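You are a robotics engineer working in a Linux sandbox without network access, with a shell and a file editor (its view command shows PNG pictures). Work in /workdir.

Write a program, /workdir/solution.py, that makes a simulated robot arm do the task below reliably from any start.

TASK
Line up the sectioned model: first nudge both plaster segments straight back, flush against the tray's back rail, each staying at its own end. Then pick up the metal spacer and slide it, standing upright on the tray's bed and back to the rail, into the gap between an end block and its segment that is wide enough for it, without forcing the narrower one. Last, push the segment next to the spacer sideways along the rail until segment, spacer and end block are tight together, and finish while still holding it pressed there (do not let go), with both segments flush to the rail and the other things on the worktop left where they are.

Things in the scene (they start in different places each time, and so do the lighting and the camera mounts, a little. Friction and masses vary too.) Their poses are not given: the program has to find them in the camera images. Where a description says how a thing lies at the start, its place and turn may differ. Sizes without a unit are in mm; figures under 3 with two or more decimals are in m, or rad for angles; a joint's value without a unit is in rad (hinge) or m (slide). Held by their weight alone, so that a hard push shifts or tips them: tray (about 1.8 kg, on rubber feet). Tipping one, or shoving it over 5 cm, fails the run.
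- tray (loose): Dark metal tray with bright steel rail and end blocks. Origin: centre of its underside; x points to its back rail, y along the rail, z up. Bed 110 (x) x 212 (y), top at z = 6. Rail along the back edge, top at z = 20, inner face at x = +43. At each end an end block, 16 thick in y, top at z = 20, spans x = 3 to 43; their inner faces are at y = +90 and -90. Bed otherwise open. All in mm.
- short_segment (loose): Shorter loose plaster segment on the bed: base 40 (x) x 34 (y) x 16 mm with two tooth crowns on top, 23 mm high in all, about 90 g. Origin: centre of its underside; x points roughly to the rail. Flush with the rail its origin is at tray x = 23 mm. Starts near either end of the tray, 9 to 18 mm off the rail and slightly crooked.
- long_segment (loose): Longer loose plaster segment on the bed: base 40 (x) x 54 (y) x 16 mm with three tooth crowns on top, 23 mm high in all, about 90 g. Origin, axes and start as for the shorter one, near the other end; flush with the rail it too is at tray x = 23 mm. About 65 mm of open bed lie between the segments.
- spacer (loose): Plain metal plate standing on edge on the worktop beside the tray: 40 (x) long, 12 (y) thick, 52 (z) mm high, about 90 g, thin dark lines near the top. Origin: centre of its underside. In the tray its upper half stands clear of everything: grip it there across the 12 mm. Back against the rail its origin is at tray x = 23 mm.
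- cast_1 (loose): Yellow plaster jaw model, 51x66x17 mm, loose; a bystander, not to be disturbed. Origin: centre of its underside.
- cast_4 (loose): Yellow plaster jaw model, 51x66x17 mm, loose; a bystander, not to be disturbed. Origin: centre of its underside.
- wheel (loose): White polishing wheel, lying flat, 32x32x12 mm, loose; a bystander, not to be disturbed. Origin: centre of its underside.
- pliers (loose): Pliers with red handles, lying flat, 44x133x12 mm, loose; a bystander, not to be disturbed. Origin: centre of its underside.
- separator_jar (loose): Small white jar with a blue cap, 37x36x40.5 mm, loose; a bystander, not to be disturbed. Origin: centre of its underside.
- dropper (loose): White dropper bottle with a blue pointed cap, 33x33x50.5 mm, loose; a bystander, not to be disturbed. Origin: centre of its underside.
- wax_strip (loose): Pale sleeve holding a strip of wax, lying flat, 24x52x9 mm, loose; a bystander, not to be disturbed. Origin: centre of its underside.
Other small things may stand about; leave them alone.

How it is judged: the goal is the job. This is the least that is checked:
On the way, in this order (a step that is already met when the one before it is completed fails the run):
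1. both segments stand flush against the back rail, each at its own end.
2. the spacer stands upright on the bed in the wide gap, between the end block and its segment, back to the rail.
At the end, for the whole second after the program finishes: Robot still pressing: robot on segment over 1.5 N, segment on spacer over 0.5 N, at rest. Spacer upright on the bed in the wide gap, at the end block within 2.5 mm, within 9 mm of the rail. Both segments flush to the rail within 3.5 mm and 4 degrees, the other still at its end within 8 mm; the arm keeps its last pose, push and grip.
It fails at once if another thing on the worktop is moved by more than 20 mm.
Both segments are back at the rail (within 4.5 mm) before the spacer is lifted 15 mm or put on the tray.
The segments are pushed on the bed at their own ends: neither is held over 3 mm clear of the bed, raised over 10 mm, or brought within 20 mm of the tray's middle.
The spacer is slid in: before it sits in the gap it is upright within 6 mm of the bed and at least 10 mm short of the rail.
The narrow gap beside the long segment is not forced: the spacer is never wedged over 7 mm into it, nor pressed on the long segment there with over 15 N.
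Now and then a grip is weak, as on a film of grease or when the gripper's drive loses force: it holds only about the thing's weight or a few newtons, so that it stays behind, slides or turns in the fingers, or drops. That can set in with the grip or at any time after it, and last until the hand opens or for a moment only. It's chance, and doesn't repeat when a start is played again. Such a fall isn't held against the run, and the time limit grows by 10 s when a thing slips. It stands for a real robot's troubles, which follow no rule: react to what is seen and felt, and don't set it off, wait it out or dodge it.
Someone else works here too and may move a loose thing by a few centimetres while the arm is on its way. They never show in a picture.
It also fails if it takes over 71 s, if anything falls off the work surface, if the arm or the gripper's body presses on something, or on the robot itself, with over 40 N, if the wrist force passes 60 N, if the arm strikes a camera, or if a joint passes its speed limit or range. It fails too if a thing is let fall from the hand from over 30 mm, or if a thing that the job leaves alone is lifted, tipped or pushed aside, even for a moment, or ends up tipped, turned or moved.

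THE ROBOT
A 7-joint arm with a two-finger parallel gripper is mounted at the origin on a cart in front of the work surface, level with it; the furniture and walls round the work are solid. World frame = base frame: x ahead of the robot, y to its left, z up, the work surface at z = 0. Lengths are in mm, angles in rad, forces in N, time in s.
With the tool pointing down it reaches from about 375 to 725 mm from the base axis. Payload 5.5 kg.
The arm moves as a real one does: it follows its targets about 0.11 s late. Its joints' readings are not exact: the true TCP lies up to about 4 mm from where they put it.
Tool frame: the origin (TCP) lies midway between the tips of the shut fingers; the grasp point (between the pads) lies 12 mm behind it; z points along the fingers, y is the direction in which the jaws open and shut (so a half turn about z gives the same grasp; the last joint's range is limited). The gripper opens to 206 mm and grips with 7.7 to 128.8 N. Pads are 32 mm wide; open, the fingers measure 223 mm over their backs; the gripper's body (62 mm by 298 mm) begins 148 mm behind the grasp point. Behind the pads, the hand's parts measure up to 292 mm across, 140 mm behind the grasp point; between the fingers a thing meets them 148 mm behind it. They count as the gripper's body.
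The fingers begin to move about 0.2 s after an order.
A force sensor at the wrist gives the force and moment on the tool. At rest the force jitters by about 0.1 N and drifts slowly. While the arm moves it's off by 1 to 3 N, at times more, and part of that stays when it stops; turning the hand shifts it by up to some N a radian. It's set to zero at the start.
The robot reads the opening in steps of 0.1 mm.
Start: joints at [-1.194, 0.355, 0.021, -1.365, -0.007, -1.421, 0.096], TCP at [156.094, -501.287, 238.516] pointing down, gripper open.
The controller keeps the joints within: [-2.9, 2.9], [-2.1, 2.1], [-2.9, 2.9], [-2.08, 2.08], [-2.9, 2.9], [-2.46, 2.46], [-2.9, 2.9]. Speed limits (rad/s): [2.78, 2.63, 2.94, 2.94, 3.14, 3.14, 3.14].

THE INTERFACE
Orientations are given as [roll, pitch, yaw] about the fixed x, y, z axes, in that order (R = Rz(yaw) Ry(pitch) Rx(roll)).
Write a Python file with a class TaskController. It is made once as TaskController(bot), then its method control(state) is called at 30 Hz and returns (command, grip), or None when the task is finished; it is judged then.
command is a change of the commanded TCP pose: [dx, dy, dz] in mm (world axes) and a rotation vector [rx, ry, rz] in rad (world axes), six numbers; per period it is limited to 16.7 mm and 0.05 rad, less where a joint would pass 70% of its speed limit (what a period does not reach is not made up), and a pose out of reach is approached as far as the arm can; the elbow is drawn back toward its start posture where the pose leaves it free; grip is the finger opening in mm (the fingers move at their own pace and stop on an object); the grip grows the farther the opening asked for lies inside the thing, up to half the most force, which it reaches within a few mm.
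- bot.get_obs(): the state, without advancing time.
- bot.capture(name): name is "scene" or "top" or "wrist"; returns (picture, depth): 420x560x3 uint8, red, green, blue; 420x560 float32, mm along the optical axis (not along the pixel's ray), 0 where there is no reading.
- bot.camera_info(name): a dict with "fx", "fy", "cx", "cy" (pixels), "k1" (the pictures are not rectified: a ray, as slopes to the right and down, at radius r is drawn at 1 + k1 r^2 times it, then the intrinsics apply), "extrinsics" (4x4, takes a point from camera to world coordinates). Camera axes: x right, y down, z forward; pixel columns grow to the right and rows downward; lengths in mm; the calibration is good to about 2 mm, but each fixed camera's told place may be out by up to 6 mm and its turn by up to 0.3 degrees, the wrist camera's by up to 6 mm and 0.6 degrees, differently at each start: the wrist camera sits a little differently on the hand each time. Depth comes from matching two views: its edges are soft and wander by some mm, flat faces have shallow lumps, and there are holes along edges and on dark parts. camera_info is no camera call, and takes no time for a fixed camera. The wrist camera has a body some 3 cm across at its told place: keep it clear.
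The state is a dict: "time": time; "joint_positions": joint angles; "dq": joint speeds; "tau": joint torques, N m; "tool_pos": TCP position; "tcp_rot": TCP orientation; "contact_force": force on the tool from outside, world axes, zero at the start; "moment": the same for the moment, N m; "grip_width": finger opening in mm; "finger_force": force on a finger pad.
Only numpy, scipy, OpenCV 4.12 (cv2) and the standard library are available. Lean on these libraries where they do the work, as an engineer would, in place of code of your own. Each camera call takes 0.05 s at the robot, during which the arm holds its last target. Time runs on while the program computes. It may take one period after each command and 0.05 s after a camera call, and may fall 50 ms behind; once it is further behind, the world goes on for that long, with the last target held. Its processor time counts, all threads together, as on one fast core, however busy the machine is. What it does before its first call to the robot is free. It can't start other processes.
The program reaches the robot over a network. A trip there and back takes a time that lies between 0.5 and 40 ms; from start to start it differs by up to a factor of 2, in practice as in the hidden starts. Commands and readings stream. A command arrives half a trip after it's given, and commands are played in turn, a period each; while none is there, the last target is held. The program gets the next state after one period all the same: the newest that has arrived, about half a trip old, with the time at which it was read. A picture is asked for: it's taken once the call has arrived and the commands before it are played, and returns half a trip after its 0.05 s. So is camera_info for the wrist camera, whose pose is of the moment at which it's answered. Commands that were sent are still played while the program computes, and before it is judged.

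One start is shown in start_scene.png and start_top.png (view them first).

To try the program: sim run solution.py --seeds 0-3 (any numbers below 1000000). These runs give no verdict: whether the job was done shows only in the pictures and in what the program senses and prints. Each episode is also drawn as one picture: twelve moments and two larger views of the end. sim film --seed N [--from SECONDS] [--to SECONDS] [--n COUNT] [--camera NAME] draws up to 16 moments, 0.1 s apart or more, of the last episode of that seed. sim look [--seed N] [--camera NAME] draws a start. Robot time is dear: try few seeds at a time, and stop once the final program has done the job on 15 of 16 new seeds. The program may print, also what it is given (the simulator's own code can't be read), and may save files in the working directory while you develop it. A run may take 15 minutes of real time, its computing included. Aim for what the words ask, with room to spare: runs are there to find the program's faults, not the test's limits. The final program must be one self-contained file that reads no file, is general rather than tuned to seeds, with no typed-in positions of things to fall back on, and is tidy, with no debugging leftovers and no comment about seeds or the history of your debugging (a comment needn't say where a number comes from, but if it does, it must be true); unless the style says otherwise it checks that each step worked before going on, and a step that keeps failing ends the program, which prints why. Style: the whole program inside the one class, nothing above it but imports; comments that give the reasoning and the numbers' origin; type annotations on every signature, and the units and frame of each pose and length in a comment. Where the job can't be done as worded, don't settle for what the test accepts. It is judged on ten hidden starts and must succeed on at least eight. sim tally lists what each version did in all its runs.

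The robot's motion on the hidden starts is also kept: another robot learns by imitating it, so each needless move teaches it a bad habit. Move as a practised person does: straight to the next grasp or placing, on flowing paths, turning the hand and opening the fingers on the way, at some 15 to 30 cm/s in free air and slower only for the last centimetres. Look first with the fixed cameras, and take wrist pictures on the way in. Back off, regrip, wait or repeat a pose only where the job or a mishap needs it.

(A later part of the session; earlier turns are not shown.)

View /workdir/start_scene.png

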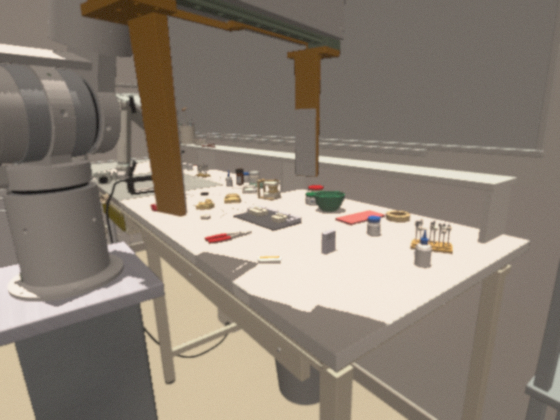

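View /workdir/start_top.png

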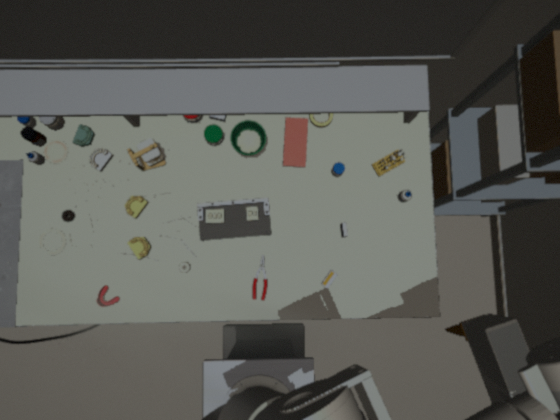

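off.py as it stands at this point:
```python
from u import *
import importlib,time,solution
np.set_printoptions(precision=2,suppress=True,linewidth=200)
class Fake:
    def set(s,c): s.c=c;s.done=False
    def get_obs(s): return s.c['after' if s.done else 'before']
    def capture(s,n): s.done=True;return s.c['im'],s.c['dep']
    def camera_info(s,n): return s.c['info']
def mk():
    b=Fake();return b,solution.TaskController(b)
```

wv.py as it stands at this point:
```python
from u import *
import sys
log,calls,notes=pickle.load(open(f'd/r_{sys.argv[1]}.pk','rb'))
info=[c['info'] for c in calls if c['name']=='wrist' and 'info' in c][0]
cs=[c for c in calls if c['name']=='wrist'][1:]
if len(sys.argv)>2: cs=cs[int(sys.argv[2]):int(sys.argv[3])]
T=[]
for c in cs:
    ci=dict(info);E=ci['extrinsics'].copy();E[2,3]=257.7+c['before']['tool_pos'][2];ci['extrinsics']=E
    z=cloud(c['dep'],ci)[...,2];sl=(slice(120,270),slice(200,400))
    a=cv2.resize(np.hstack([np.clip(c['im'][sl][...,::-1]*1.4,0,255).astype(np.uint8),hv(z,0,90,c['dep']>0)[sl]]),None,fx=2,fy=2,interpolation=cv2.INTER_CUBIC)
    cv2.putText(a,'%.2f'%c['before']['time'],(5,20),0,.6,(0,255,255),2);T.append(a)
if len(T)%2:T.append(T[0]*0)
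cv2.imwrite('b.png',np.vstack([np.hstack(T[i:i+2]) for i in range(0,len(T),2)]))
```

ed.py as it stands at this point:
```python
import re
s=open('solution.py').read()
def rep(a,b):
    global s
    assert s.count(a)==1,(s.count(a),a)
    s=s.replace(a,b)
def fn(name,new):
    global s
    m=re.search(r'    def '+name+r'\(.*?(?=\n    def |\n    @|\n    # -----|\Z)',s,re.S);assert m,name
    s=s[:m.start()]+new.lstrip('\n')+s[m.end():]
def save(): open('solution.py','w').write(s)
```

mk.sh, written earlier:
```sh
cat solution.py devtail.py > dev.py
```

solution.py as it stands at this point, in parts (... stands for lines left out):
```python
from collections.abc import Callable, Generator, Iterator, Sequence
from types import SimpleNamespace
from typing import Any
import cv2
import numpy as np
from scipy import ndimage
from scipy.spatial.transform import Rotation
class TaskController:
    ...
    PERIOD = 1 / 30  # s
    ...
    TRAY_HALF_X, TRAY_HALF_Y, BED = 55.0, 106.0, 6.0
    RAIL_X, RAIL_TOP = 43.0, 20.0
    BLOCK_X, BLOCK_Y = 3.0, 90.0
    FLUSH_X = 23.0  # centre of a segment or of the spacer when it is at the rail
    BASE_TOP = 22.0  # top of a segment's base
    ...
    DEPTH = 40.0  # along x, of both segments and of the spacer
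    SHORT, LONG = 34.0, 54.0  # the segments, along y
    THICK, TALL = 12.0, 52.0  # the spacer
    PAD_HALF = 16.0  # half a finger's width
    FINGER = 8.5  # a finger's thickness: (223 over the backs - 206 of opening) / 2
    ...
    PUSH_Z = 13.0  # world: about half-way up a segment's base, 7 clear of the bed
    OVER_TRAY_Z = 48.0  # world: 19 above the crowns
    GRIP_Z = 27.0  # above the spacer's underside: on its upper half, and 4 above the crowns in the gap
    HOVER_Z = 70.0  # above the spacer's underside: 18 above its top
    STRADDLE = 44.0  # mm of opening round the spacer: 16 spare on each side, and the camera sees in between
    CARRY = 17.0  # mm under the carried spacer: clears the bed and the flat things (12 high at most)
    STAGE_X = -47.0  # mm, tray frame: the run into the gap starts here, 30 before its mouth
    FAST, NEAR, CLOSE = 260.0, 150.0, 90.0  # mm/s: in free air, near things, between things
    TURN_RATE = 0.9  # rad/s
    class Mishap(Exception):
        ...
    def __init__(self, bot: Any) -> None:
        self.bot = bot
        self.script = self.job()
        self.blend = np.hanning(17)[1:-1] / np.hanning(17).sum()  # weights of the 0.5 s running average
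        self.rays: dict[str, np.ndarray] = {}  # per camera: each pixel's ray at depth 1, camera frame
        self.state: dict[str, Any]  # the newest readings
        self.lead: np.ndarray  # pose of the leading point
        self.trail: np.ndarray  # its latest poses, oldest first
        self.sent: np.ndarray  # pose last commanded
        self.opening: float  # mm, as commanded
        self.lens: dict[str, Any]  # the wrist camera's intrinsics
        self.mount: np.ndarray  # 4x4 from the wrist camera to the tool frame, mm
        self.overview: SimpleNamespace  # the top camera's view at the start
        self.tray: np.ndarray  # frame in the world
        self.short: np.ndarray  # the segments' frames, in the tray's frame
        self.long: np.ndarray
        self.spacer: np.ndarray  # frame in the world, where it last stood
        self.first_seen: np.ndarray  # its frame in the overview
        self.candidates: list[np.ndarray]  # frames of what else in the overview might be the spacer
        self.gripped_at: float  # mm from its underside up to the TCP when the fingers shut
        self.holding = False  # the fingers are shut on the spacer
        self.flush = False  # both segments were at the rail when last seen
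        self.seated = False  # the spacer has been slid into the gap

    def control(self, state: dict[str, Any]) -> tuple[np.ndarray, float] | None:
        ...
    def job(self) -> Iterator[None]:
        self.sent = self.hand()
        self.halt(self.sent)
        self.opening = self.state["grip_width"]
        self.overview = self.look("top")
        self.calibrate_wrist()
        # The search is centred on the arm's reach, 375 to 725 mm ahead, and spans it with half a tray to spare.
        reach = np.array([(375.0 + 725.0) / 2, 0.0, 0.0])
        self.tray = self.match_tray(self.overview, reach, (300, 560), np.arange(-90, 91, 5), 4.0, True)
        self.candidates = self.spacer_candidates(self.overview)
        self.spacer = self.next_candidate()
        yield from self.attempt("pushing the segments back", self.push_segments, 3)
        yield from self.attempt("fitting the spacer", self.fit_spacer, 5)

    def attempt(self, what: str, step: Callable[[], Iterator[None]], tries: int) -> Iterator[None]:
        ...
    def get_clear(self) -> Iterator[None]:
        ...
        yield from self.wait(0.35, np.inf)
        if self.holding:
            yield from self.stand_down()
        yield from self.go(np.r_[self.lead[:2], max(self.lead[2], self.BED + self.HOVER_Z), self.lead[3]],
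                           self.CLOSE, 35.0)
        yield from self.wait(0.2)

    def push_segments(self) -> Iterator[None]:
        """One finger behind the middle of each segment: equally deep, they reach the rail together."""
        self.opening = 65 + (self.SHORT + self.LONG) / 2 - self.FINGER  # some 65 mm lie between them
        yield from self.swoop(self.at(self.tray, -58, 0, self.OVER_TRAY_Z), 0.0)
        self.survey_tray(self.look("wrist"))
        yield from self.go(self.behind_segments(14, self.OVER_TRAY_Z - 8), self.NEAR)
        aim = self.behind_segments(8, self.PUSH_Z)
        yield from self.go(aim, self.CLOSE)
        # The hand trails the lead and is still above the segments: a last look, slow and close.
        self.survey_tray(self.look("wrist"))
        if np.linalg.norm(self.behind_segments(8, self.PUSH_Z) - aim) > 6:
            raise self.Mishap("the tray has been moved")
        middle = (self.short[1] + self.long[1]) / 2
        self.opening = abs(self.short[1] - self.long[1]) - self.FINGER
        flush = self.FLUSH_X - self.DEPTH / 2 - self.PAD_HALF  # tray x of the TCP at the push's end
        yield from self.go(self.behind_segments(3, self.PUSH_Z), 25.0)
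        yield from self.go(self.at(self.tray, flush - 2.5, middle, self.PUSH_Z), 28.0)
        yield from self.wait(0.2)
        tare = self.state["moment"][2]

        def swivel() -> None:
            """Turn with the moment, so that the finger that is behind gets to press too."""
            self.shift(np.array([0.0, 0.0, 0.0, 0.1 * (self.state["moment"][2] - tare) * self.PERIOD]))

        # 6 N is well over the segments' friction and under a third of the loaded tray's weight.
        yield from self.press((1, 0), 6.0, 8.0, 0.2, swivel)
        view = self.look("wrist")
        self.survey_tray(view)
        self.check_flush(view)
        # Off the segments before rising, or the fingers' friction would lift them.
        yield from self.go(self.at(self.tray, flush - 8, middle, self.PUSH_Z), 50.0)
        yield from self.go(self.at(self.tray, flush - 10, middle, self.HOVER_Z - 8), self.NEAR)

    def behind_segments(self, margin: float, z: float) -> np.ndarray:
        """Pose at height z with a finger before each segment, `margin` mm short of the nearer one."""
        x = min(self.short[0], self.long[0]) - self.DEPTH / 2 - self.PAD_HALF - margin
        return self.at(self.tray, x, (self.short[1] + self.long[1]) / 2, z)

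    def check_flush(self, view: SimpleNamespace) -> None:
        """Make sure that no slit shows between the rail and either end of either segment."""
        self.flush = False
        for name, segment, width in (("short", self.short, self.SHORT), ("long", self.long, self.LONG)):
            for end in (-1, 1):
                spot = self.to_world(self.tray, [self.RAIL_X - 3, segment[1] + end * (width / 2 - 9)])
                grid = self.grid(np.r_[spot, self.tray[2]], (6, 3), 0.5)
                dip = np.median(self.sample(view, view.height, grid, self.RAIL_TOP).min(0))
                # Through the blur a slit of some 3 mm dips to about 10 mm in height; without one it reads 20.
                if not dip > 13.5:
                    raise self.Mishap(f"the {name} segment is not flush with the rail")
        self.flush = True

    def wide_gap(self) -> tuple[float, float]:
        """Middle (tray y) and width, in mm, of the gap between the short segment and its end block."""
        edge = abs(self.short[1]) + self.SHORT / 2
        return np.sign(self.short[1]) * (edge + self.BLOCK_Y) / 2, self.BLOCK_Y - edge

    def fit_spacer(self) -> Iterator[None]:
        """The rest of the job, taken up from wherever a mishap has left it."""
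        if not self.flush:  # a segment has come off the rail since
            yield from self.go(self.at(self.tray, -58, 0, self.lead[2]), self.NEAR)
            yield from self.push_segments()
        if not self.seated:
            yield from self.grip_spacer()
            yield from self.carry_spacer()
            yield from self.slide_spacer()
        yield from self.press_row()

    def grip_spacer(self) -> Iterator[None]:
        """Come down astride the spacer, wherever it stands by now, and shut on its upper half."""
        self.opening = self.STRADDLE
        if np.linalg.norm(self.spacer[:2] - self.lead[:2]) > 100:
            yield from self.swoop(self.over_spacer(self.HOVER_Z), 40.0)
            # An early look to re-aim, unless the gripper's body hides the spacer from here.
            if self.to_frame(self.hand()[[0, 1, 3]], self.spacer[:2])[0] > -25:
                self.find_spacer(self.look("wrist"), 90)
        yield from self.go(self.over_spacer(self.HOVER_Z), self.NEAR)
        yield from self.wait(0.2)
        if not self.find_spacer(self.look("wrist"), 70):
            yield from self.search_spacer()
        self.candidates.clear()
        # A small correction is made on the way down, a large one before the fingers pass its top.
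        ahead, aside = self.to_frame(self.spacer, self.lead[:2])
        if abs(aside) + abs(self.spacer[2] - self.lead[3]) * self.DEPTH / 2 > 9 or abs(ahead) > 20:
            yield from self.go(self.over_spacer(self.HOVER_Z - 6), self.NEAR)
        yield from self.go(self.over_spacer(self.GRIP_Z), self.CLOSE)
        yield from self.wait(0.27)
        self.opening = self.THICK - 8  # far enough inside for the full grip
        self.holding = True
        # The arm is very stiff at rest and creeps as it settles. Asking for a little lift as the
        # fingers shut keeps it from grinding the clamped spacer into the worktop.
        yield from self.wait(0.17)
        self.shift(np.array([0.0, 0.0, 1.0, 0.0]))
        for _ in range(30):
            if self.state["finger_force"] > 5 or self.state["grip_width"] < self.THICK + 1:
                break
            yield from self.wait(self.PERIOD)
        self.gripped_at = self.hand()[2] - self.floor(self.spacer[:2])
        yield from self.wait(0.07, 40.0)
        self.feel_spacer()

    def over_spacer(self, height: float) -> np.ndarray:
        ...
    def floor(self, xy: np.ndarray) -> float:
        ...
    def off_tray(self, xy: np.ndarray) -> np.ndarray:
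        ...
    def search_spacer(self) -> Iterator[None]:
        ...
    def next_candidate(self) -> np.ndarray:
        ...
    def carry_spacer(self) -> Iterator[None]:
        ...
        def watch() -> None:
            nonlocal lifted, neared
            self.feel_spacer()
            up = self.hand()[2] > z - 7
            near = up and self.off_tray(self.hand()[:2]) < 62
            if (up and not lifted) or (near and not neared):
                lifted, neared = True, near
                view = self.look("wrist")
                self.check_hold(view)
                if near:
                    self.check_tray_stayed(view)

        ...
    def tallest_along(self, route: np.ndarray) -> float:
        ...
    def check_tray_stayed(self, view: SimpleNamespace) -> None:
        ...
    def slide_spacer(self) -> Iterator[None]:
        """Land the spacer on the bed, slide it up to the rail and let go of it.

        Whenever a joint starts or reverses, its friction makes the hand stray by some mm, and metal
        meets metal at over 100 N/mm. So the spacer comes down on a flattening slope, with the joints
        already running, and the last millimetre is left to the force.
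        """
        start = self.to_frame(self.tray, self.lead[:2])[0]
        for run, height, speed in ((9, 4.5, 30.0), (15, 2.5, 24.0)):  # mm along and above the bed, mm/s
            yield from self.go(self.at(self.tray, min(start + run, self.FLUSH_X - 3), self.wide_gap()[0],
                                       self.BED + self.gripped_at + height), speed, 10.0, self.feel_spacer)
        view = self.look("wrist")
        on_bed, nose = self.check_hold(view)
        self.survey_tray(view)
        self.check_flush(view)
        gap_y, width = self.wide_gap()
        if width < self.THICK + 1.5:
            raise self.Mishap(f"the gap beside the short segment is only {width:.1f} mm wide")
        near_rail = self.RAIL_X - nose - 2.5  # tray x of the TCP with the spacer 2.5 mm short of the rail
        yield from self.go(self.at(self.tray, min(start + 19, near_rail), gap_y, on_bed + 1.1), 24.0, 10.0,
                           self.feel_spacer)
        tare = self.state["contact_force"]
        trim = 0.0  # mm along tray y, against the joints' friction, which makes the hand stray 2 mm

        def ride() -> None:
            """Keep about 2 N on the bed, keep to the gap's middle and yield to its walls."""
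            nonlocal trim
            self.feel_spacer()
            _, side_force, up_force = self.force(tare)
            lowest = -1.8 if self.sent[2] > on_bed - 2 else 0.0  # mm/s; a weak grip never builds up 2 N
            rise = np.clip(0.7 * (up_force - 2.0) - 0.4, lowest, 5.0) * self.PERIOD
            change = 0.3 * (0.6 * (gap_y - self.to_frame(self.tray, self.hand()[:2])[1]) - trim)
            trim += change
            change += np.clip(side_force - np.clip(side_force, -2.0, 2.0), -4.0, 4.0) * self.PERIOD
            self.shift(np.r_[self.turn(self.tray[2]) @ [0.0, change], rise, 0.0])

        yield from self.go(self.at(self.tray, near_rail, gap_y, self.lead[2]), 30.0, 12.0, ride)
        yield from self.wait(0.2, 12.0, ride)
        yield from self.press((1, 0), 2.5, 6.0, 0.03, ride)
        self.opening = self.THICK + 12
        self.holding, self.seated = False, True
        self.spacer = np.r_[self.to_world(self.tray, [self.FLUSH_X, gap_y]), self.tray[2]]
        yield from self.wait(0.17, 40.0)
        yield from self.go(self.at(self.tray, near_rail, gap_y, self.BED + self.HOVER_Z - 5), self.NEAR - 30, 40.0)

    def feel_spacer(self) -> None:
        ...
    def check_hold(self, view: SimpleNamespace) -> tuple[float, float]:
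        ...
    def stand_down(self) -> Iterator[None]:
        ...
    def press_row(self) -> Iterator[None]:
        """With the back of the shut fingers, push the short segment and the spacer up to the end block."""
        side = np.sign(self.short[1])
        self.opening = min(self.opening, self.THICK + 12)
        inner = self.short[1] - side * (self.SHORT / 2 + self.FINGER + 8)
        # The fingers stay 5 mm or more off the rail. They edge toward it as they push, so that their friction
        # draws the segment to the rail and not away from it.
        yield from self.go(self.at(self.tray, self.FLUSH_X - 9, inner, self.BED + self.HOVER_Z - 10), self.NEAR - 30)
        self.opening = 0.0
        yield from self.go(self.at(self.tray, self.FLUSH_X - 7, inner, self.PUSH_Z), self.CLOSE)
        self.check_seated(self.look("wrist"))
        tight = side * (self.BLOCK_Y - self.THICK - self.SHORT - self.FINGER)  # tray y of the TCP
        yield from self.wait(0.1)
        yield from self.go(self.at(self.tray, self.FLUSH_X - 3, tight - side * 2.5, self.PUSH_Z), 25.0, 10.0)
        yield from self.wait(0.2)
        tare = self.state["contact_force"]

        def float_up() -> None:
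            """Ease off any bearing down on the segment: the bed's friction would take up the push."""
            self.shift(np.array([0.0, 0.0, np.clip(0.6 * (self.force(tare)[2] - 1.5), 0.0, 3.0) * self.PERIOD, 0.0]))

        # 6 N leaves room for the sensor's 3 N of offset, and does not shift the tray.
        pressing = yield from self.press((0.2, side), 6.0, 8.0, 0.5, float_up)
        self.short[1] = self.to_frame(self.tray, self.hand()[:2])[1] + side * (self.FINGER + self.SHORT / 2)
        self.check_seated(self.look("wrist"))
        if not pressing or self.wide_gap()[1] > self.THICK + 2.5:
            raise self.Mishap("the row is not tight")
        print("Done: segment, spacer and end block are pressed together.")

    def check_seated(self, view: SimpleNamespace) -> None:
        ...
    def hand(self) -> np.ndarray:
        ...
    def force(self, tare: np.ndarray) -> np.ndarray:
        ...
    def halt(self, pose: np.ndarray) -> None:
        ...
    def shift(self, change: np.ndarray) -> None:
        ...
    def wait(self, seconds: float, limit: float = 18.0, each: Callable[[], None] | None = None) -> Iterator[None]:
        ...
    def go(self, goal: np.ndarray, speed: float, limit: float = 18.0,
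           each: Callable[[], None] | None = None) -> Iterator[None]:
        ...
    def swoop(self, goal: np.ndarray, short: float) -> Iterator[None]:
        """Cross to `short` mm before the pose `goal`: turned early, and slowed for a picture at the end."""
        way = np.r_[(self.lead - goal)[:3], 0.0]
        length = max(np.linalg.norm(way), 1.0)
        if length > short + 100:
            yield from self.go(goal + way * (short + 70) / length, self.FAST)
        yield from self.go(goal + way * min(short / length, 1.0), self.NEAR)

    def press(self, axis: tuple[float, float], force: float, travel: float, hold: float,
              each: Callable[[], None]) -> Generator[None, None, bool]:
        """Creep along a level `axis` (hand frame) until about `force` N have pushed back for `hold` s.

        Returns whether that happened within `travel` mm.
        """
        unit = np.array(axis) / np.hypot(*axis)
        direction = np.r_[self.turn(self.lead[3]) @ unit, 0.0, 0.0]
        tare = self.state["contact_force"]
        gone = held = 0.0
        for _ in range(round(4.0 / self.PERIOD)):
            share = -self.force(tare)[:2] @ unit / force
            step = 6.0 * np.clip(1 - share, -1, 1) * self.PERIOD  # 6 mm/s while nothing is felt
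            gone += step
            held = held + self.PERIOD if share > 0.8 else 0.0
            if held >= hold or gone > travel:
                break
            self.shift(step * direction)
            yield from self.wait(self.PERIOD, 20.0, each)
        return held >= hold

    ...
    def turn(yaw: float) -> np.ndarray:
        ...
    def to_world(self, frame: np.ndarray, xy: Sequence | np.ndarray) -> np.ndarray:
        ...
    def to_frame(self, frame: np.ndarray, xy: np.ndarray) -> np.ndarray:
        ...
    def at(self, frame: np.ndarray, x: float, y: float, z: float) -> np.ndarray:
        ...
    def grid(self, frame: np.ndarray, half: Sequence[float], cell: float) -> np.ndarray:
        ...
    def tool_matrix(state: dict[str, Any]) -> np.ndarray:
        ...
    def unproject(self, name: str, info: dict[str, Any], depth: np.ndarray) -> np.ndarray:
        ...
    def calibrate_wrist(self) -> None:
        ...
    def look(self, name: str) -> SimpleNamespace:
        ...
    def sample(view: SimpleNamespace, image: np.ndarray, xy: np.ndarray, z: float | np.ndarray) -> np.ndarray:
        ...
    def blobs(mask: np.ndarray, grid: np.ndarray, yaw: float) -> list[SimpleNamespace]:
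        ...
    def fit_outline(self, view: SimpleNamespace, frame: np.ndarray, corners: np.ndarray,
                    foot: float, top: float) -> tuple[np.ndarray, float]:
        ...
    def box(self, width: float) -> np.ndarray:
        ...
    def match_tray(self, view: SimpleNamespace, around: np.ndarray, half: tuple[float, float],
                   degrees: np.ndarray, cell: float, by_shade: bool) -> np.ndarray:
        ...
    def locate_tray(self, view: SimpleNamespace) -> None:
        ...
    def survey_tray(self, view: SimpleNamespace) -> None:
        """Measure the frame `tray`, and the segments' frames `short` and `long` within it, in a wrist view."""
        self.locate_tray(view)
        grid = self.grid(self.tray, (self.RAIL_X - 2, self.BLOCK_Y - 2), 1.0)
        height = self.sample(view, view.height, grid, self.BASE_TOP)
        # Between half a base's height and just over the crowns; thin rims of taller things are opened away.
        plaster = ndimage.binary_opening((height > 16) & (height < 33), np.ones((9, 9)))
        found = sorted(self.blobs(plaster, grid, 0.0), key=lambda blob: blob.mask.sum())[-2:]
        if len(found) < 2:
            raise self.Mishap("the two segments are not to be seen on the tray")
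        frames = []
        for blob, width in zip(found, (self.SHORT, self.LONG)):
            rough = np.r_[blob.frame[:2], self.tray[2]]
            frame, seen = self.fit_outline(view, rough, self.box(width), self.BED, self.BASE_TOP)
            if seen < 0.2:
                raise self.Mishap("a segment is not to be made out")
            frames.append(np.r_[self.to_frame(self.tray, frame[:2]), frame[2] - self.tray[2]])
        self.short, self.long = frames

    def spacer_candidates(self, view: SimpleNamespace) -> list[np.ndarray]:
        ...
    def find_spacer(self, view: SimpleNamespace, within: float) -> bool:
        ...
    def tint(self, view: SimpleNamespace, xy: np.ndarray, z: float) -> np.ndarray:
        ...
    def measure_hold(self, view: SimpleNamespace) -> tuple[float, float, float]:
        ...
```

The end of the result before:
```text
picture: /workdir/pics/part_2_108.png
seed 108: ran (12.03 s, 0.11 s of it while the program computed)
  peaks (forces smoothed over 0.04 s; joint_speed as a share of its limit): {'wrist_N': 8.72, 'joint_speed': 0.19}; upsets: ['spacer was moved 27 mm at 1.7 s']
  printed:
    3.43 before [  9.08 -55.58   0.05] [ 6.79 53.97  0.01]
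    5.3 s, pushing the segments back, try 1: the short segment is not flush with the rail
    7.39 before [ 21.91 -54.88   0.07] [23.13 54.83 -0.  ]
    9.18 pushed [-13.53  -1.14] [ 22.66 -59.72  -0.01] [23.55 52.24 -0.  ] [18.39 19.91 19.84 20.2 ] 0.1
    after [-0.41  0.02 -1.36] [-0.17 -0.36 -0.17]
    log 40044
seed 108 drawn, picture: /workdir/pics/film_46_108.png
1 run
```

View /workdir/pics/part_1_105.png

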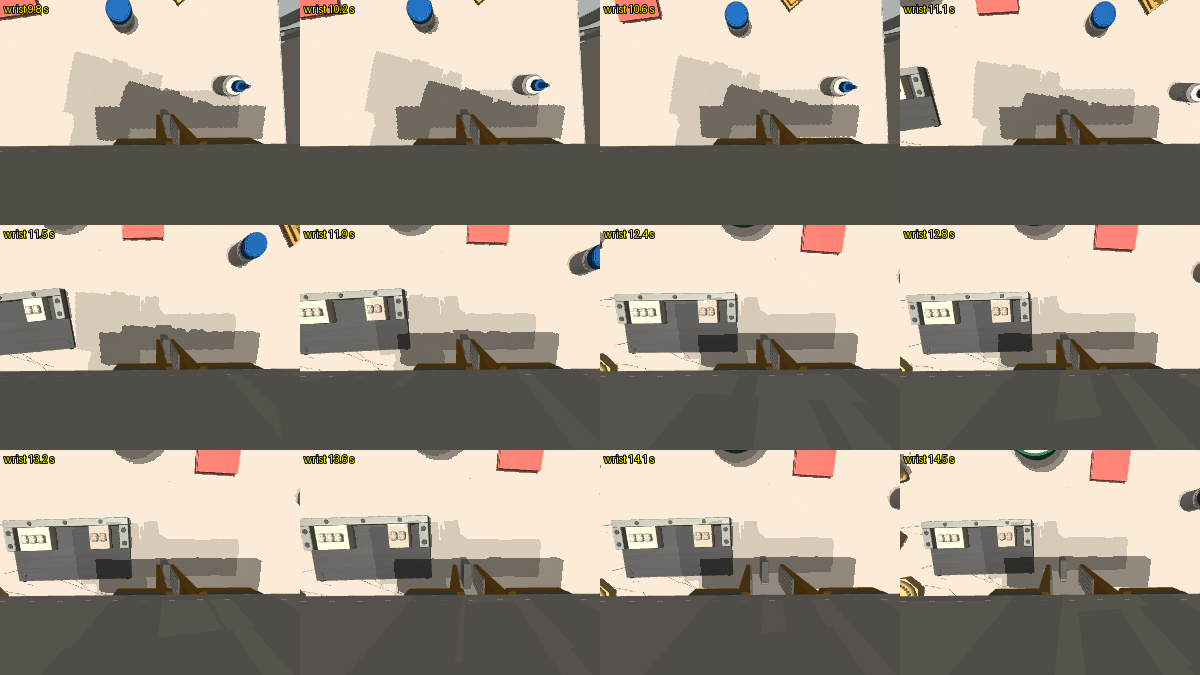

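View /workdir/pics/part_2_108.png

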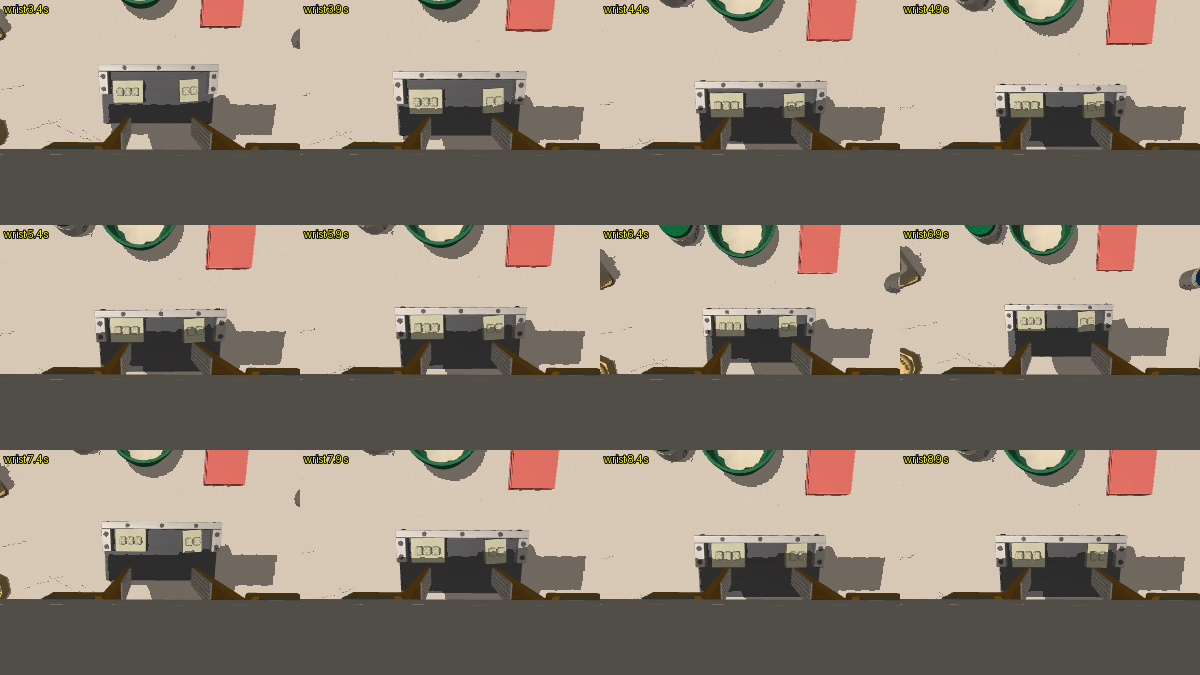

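```bash
cd /workdir; python3 - <<'E'
from off import *
log,calls,notes=pickle.load(open('d/r_40044.pk','rb'));b,c=mk()
tr=log[-1][3]
for n in notes:
    if n[1][0]=='tray':print(n[0],n[1][1][:2],n[1][1][2]*57.3)
for st,s,o,_ in log[::2]:
    if 3.4<st['time']<5.5 or 7.4<st['time']<9.3:print('%.2f'%st['time'],c.to_frame(tr,s[:2]),c.to_frame(tr,st['tool_pos'][:2]),st['tool_pos'][2].round(1),np.array([s[3]-tr[2],st['tcp_rot'][2]-tr[2]])*57.3,st['contact_force'][:2]@c.turn(tr[2]),st['contact_force'][2].round(1),st['moment'][2].round(2),st['grip_width'])
E
python3 wv.py 40044
```

View /workdir/b.png

```text
2.9833 [599.92   3.24] -4.62986269069281
3.4333 [598.93   2.8 ] -4.765234826736505
5.2583 [599.7    3.29] -4.461225277101298
6.8417 [599.6    3.16] -4.538171773062983
7.3917 [598.61   3.08] -4.601140351884957
9.1833 [599.69   3.27] -4.428703420872479
3.52 [-40.61  -0.3 ] [-42.58   0.38] 35.2 [-0.21 -0.16] [0.91 1.29] -2.1 0.0 100.473
3.59 [-38.96  -0.27] [-42.21  -0.06] 31.4 [-0.21 -0.21] [-0.4  -0.27] -0.6 -0.0 100.473
3.66 [-37.53  -0.37] [-41.23  -0.82] 27.5 [-0.22 -0.31] [-0.57  0.22] -0.2 -0.0 100.473
3.73 [-36.05  -0.53] [-39.72  -1.73] 23.0 [-0.25 -0.35] [-0.26  0.07] -0.0 -0.0 100.794
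3.79 [-34.47  -0.74] [-38.35  -2.7 ] 18.6 [-0.28 -0.33] [ 0.12 -0.97] -0.0 0.0 101.008
3.86 [-32.79  -0.94] [-36.83  -3.46] 15.3 [-0.31 -0.26] [-0.44 -0.86] -0.5 -0.0 101.008
3.92 [-31.02  -1.08] [-34.89  -3.84] 13.6 [-0.33 -0.2 ] [-0.56 -1.05] -0.9 -0.0 101.008
3.99 [-29.21  -1.15] [-32.24  -3.01] 13.1 [-0.33 -0.23] [-0.83  0.11] -0.2 -0.01 101.008
4.06 [-27.36  -1.17] [-28.81  -1.98] 13.5 [-0.34 -0.27] [-0.62  0.4 ] 0.0 -0.0 101.008
4.12 [-25.51  -1.19] [-25.42  -1.33] 14.0 [-0.34 -0.29] [ 0.45 -0.02] -0.1 0.01 101.008
4.19 [-23.65  -1.2 ] [-23.94  -1.32] 14.2 [-0.34 -0.31] [-0.6  -0.08] 0.2 -0.0 101.008
4.26 [-21.8   -1.21] [-23.06  -1.46] 14.1 [-0.34 -0.32] [-1.08 -0.23] 0.7 0.0 101.008
4.33 [-20.02  -1.22] [-21.93  -1.56] 13.9 [-0.34 -0.33] [-0.93  0.01] 0.8 0.0 101.008
4.39 [-18.47  -1.23] [-20.57  -1.61] 13.7 [-0.34 -0.33] [-1.12  0.05] 0.5 0.01 101.008
4.46 [-17.12  -1.23] [-19.09  -1.6 ] 13.5 [-0.34 -0.33] [-1.33 -0.28] 0.9 -0.0 101.008
4.53 [-16.02  -1.24] [-17.64  -1.58] 13.4 [-0.33 -0.34] [-0.69  0.02] 1.0 0.0 101.008
4.59 [-15.31  -1.25] [-16.41  -1.59] 13.4 [-0.33 -0.34] [-0.92  0.09] 0.4 0.0 101.008
4.66 [-14.83  -1.25] [-15.43  -1.61] 13.4 [-0.33 -0.34] [-0.62 -0.45] 1.0 0.0 101.008
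4.72 [-14.42  -1.25] [-14.79  -1.59] 13.4 [-0.33 -0.34] [-0.63 -0.49] 0.8 0.0 101.008
4.79 [-14.04  -1.25] [-14.52  -1.63] 13.4 [-0.34 -0.34] [-1.65 -0.04] 1.1 -0.03 101.008
4.86 [-13.67  -1.26] [-14.5   -1.64] 13.4 [-0.35 -0.34] [-1.96  0.01] 1.4 -0.05 101.008
4.92 [-13.38  -1.26] [-14.39  -1.64] 13.4 [-0.38 -0.35] [-3.22  0.25] 2.0 -0.1 101.008
4.99 [-13.16  -1.26] [-14.27  -1.63] 13.3 [-0.44 -0.38] [-4.33  0.52] 2.9 -0.18 101.008
5.06 [-13.05  -1.26] [-14.13  -1.62] 13.3 [-0.53 -0.43] [-6.13  0.83] 4.3 -0.25 101.008
5.12 [-13.01  -1.26] [-14.08  -1.61] 13.3 [-0.62 -0.49] [-6.75  0.96] 5.5 -0.21 101.008
5.19 [-12.99  -1.26] [-13.99  -1.58] 13.3 [-0.7  -0.57] [-6.88  1.18] 5.7 -0.22 101.008
5.26 [-17.15  -0.99] [-13.97  -1.55] 13.3 [-0.63 -0.63] [-6.71  1.18] 5.0 -0.07 101.008
5.38 [-17.15  -0.99] [-14.06  -1.5 ] 13.3 [-0.63 -0.68] [-2.75  0.09] 2.2 -0.02 101.008
5.44 [-17.15  -0.99] [-14.82  -1.28] 13.6 [-0.63 -0.65] [ 0.36 -0.77] -0.3 -0.0 101.008
7.48 [-25.56  -0.27] [-27.93   1.55] 36.4 [-0.11 -0.19] [1.38 0.35] 0.5 0.0 100.473
7.55 [-23.81  -0.28] [-25.06   0.8 ] 32.5 [-0.11 -0.2 ] [0.2  0.07] 2.0 -0.0 100.473
7.62 [-22.33  -0.28] [-24.03   0.26] 28.1 [-0.12 -0.18] [-0.66 -0.71] 0.8 0.0 100.473
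7.68 [-20.78  -0.27] [-22.54   0.08] 23.5 [-0.13 -0.17] [-0.22 -1.36] 0.6 -0.0 100.90100000000001
7.75 [-19.29  -0.26] [-21.82   0.05] 18.9 [-0.15 -0.15] [ 0.85 -0.42] 0.8 0.01 101.115
7.82 [-18.04  -0.25] [-22.21  -0.03] 14.9 [-0.16 -0.12] [ 0.08 -0.83] -0.6 -0.01 101.222
7.88 [-16.8   -0.25] [-22.14  -0.04] 12.5 [-0.17 -0.11] [-0.68 -0.76] -0.5 0.0 101.222
7.95 [-16.    -0.25] [-20.09   0.26] 12.0 [-0.17 -0.1 ] [-0.57 -0.64] -0.6 -0.0 101.222
8.02 [-15.47  -0.25] [-16.8    0.79] 12.7 [-0.17 -0.09] [-0.58 -0.34] -0.2 0.0 101.222
8.08 [-15.21  -0.25] [-14.01   1.29] 13.5 [-0.2  -0.08] [-4.69  1.3 ] -1.1 -0.14 101.222
8.15 [-15.35  -0.25] [-13.38   1.34] 13.6 [-0.32 -0.08] [-5.64 -0.33] 0.0 -0.28 101.222
8.22 [-15.26  -0.25] [-13.43   1.08] 13.4 [-0.41 -0.1 ] [-3.95  1.63] -0.3 -0.19 101.222
8.28 [-15.02  -0.25] [-13.44   0.06] 13.3 [-0.43 -0.16] [-2.92  1.22] -0.7 -0.01 101.222
8.35 [-14.91  -0.25] [-13.52  -1.54] 13.5 [-0.37 -0.27] [-3.46  0.75] -0.8 0.14 101.222
8.42 [-14.77  -0.25] [-13.6   -2.93] 13.6 [-0.3  -0.37] [-4.    0.29] -0.9 0.18 101.222
8.48 [-14.65  -0.25] [-13.65  -3.35] 13.6 [-0.23 -0.44] [-4.31  0.85] -0.8 0.2 101.222
8.55 [-14.49  -0.25] [-13.65  -3.28] 13.6 [-0.17 -0.42] [-3.48 -0.73] -1.0 0.14 101.222
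8.62 [-14.29  -0.25] [-13.6   -3.07] 13.6 [-0.13 -0.35] [-2.92 -1.18] -0.7 0.09 101.222
8.68 [-14.08  -0.25] [-13.52  -2.54] 13.6 [-0.09 -0.26] [-2.77 -1.09] -0.7 0.1 101.222
8.75 [-13.86  -0.25] [-13.46  -1.9 ] 13.6 [-0.07 -0.19] [-2.81 -1.39] -0.3 0.04 101.222
8.82 [-13.68  -0.25] [-13.53  -1.46] 13.6 [-0.14 -0.17] [-3.48 -1.74] 1.1 -0.21 101.222
8.88 [-13.55  -0.25] [-13.6   -1.27] 13.5 [-0.24 -0.16] [-4.2  -2.24] 1.8 -0.26 101.222
8.95 [-13.45  -0.25] [-13.56  -1.22] 13.5 [-0.34 -0.19] [-4.69 -2.48] 2.7 -0.28 101.222
9.02 [-13.39  -0.25] [-13.52  -1.21] 13.5 [-0.44 -0.23] [-5.17 -2.9 ] 3.7 -0.22 101.222
9.08 [-13.35  -0.25] [-13.52  -1.18] 13.5 [-0.48 -0.27] [-5.7  -2.54] 3.8 -0.06 101.222
9.15 [-13.34  -0.25] [-13.53  -1.16] 13.5 [-0.47 -0.3 ] [-5.83 -2.59] 3.7 0.05 101.222
9.27 [-13.38  -0.25] [-13.53  -1.12] 13.5 [-0.47 -0.33] [-5.95 -2.91] 3.9 0.17 101.222
```

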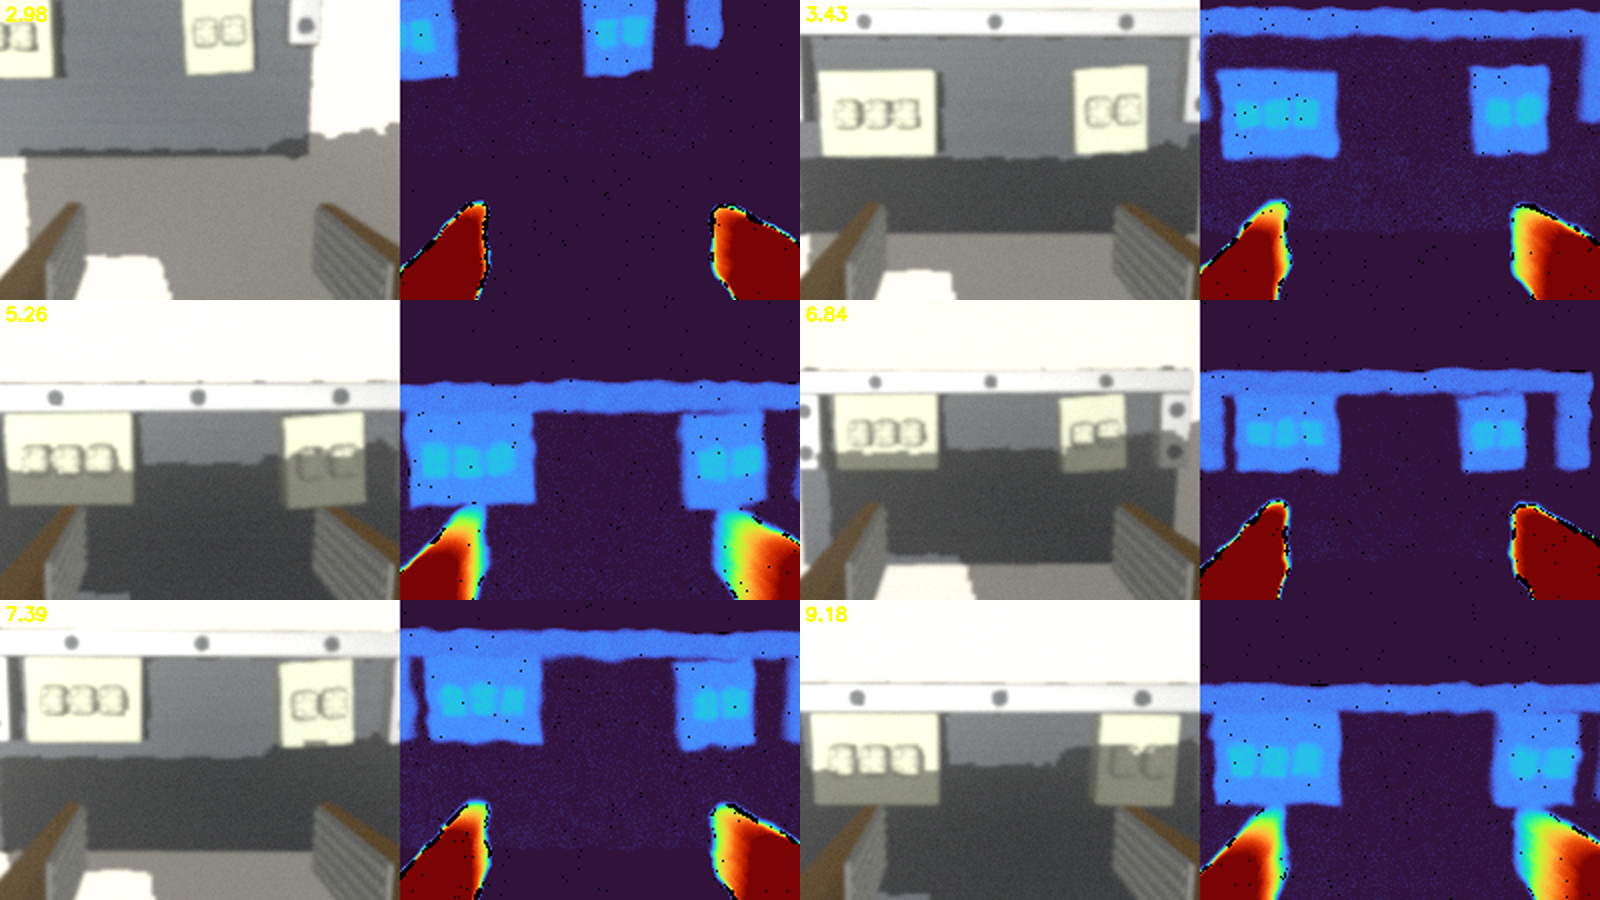

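```bash
cd /workdir; cp solution.py solution_v1.py; cat > e7.py <<'E'
from ed import *
fn('push_segments','''
    def push_segments(self) -> Iterator[None]:
        """Push the segments to the rail in turn, ending with the one on the spacer's side."""
        far = -np.sign(self.to_frame(self.tray, self.spacer[:2])[1])
        self.opening = self.SHORT - 21
        yield from self.swoop(self.at(self.tray, -58, far * self.BLOCK_Y / 2, self.OVER_TRAY_Z), 0.0)
        self.survey_tray(self.look("wrist"))
        first, *rest = sorted(self.astray, key=lambda width: -far * self.segments[width][1])
        yield from self.go(self.before_segment(first, 18, self.OVER_TRAY_Z - 8), self.NEAR)
        aim = self.before_segment(first, 12, self.PUSH_Z)
        yield from self.go(aim, self.CLOSE)
        # The hand trails the lead and is still above the segments: a last look, slow and close.
        self.survey_tray(self.look("wrist"))
        if np.linalg.norm(self.before_segment(first, 12, self.PUSH_Z) - aim) > 6:
            raise self.Mishap("the tray has been moved")
        yield from self.push_segment(first)
        for width in rest:
            # Back far enough to pass before the other segment, then across over the open bed.
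            across = self.before_segment(width, 12, self.PUSH_Z + 2)
            x, y = self.to_frame(self.tray, across[:2])
            yield from self.go(self.at(self.tray, x + 12, self.segments[first][1], self.PUSH_Z), 60.0)
            yield from self.go(self.at(self.tray, x - 2, 0.3 * self.segments[first][1], self.PUSH_Z + 4), self.NEAR)
            self.opening = width - 21
            yield from self.go(across, self.NEAR)
            yield from self.push_segment(width)
        view = self.look("wrist")
        self.survey_tray(view)
        self.check_flush(view)
        # Off the segment before rising, or the fingers' friction would lift it.
        x, y = self.to_frame(self.tray, self.lead[:2])
        yield from self.go(self.at(self.tray, x - 8, y, self.PUSH_Z), 50.0)
        yield from self.go(self.at(self.tray, x - 10, y, self.HOVER_Z - 8), self.NEAR)

    def push_segment(self, width: float) -> Iterator[None]:
        """Push the segment `width` mm wide straight back, from some 12 mm before it.

        The fingers are spread to 2 mm inside its corners, so it squares up on the way. Pushed at one
        point, it could arrive crooked and stay so, wedged by friction.
        """
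        self.opening = width - 21
        y = self.segments[width][1]
        flush = self.FLUSH_X - self.DEPTH / 2 - self.PAD_HALF  # tray x of the TCP at the push's end
        # The slow run-up lets the hand's sideways swing die down before it could drag the segment.
        yield from self.go(self.before_segment(width, 3, self.PUSH_Z), 20.0)
        keep_line = self.line_keeper(y)
        yield from self.go(self.at(self.tray, flush - 2, y, self.PUSH_Z), 30.0, 12.0, keep_line)
        yield from self.wait(0.2, 12.0, keep_line)
        # 4 N is well over a segment's friction and a fifth of the loaded tray's weight.
        yield from self.press((1, 0), 4.0, 7.0, 0.07, keep_line)
''')
fn('behind_segments','''
    def before_segment(self, width: float, margin: float, z: float) -> np.ndarray:
        """Pose at world height z, with the fingers `margin` mm short of the segment `width` mm wide."""
        x, y, _ = self.segments[width]
        return self.at(self.tray, x - self.DEPTH / 2 - self.PAD_HALF - margin, y, z)
''')
fn('check_flush','''
    def check_flush(self, view: SimpleNamespace) -> None:
        """Make sure that no slit shows between the rail and either end of either segment."""
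        self.astray = set()
        for width, (_, y, _) in self.segments.items():
            for end in (-1, 1):
                spot = self.to_world(self.tray, [self.RAIL_X - 3, y + end * (width / 2 - 9)])
                grid = self.grid(np.r_[spot, self.tray[2]], (6, 3), 0.5)
                dip = np.median(self.sample(view, view.height, grid, self.RAIL_TOP).min(0))
                # Through the blur a slit of some 3 mm dips to about 10 mm in height; without one it reads 20.
                if not dip > 13.5:
                    self.astray.add(width)
        if self.astray:
            raise self.Mishap("a segment is not flush with the rail")
''')
rep('''        self.short: np.ndarray  # the segments' frames, in the tray's frame
        self.long: np.ndarray
''','''        self.segments: dict[float, np.ndarray]  # by width: frame in the tray's frame
''')
rep('''        self.flush = False  # both segments were at the rail when last seen
''','''        self.astray = {self.SHORT, self.LONG}  # widths of the segments that are off the rail
''')
rep("if not self.flush:","if self.astray:")
rep('''        edge = abs(self.short[1]) + self.SHORT / 2
        return np.sign(self.short[1]) * (edge''','''        y = self.segments[self.SHORT][1]
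        edge = abs(y) + self.SHORT / 2
        return np.sign(y) * (edge''')
rep('''        side = np.sign(self.short[1])
''','''        short_y = self.segments[self.SHORT][1]
        side = np.sign(short_y)
''')
rep("inner = self.short[1] -","inner = short_y -")
rep('''        self.short[1] = self.to_frame(self.tray, self.hand()[:2])[1] + side * (self.FINGER + self.SHORT / 2)
''','''        # The fingers now hide the segment, but it lies against them.
        hand_y = self.to_frame(self.tray, self.hand()[:2])[1]
        self.segments[self.SHORT][1] = hand_y + side * (self.FINGER + self.SHORT / 2)
''')
rep('''and the segments' frames `short` and `long` within it, in''','''and the `segments` within it, in''')
rep("        frames = []\n","        segments = {}\n")
rep("frames.append(np.r_[self.to_frame(self.tray, frame[:2]), frame[2] - self.tray[2]])","segments[width] = np.r_[self.to_frame(self.tray, frame[:2]), frame[2] - self.tray[2]]")
rep("self.short, self.long = frames","self.segments = segments")
rep('''        trim = 0.0  # mm along tray y, against the joints' friction, which makes the hand stray 2 mm
''','''        keep_line = self.line_keeper(gap_y)
''')
rep('''            nonlocal trim
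            self.feel_spacer()
''','''            self.feel_spacer()
            keep_line()
''')
rep('''            change = 0.3 * (0.6 * (gap_y - self.to_frame(self.tray, self.hand()[:2])[1]) - trim)
            trim += change
            change += np.clip(''','''            give = np.clip(''')
rep("[0.0, change], rise, 0.0])","[0.0, give], rise, 0.0])")
rep('''    def press(self''','''    def line_keeper(self, y: float) -> Callable[[], None]:
        """A call for every period that holds the hand to tray `y` (mm) against the joints' friction.

        It leans against the error in proportion; summing the error up would make the sticking joints hunt.
        """
        trim = 0.0  # mm along tray y

        def keep_line() -> None:
            nonlocal trim
            error = np.clip(y - self.to_frame(self.tray, self.hand()[:2])[1], -3.0, 3.0)
            change = 0.3 * (0.6 * error - trim)
            trim += change
            self.shift(np.r_[self.turn(self.tray[2]) @ [0.0, change], 0.0, 0.0])

        return keep_line

    def press(self''')
rep('''            x, y = self.to_frame(self.tray, across[:2])
''','''            x, _ = self.to_frame(self.tray, across[:2])
''')
rep('''            yield from self.go(self.at(self.tray, -58, 0, self.lead[2]), self.NEAR)
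            yield from self.push_segments()''','''            yield from self.go(self.at(self.tray, -58, 0, self.lead[2]), self.NEAR)  # clear of the spacer first
            yield from self.push_segments()''')
save()
E
python3 e7.py; grep -n "self.short\|self.long\|self.flush" solution.py; awk 'length>120' solution.py
cat >> devtail.py <<'E'
    def survey_tray(s,v):
        super().survey_tray(v); print('%.2f'%s.state['time'],'segs',*s.segments.values())
E
sh mk.sh; sim run dev.py --seeds 108,7,11,13
```

```text
seed 108: ran (23.62 s, 0.1 s of it while the program computed)
  peaks (forces smoothed over 0.04 s; joint_speed as a share of its limit): {'wrist_N': 8.48, 'joint_speed': 0.2}; upsets: ['spacer was moved 27 mm at 1.7 s']
  printed:
    3.11 segs [  9.48 -55.5    0.06] [ 7.35 54.32  0.  ]
    3.56 segs [  9.21 -54.52   0.07] [ 7.45 54.65  0.01]
    8.22 segs [ 23.65 -56.03  -0.02] [23.68 53.52  0.01]
    15.33 segs [ 23.1  -56.09   0.02] [23.34 53.9  -0.02]
    Done: segment, spacer and end block are pressed together.
    after [0.45 7.04 0.42] [0.42 7.1  0.38]
    log 40044
seed 7: ran (24.12 s, 0.11 s of it while the program computed)
  peaks (forces smoothed over 0.04 s; joint_speed as a share of its limit): {'wrist_N': 12.5, 'joint_speed': 0.38}
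  printed:
    3.48 segs [ 11.89 -55.55   0.02] [ 8.1  55.58 -0.02]
    3.93 segs [ 12.62 -55.02   0.01] [ 8.   55.15 -0.04]
    8.52 segs [ 22.92 -56.07  -0.01] [22.39 55.73 -0.02]
    15.59 segs [ 22.75 -58.42   0.03] [22.55 55.54  0.01]
    Done: segment, spacer and end block are pressed together.
    after [-3.76  5.63  3.86] [-3.54  5.27  2.29]
    log 42278
seed 11: ran (23.88 s, 0.11 s of it while the program computed)
  peaks (forces smoothed over 0.04 s; joint_speed as a share of its limit): {'wrist_N': 11.16, 'joint_speed': 0.24}
  printed:
    3.08 segs [ 6.4  55.   -0.06] [ 13.34 -55.28  -0.01]
    3.58 segs [ 6.98 55.89 -0.04] [ 13.5  -54.64   0.01]
    8.06 segs [22.76 55.88  0.01] [ 23.31 -55.82   0.02]
    15.12 segs [23.03 55.27 -0.02] [ 23.14 -57.29  -0.  ]
    Done: segment, spacer and end block are pressed together.
    after [-2.4  -5.53  1.59] [-2.36 -5.49  1.59]
    log 39899
seed 13: ran (24.07 s, 0.11 s of it while the program computed)
  peaks (forces smoothed over 0.04 s; joint_speed as a share of its limit): {'wrist_N': 10.84, 'joint_speed': 0.31}; upsets: ['spacer was moved 32 mm at 1.5 s']
  printed:
    3.45 segs [ 13.17 -54.6   -0.08] [ 5.72 55.02  0.05]
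    3.87 segs [ 13.45 -54.23  -0.08] [ 5.97 55.55  0.04]
    8.22 segs [ 23.28 -52.78   0.01] [23.5  54.4   0.01]
    15.88 segs [ 22.53 -52.89  -0.01] [23.4  54.52  0.  ]
    Done: segment, spacer and end block are pressed together.
    after [-3.54  8.48  0.3 ] [-3.55  8.59  0.39]
    log 42183
seed 7 drawn, picture: /workdir/pics/film_50_7.png
seed 11 drawn, picture: /workdir/pics/film_50_11.png
seed 13 drawn, picture: /workdir/pics/film_50_13.png
seed 108 drawn, picture: /workdir/pics/film_50_108.png
4 run
```

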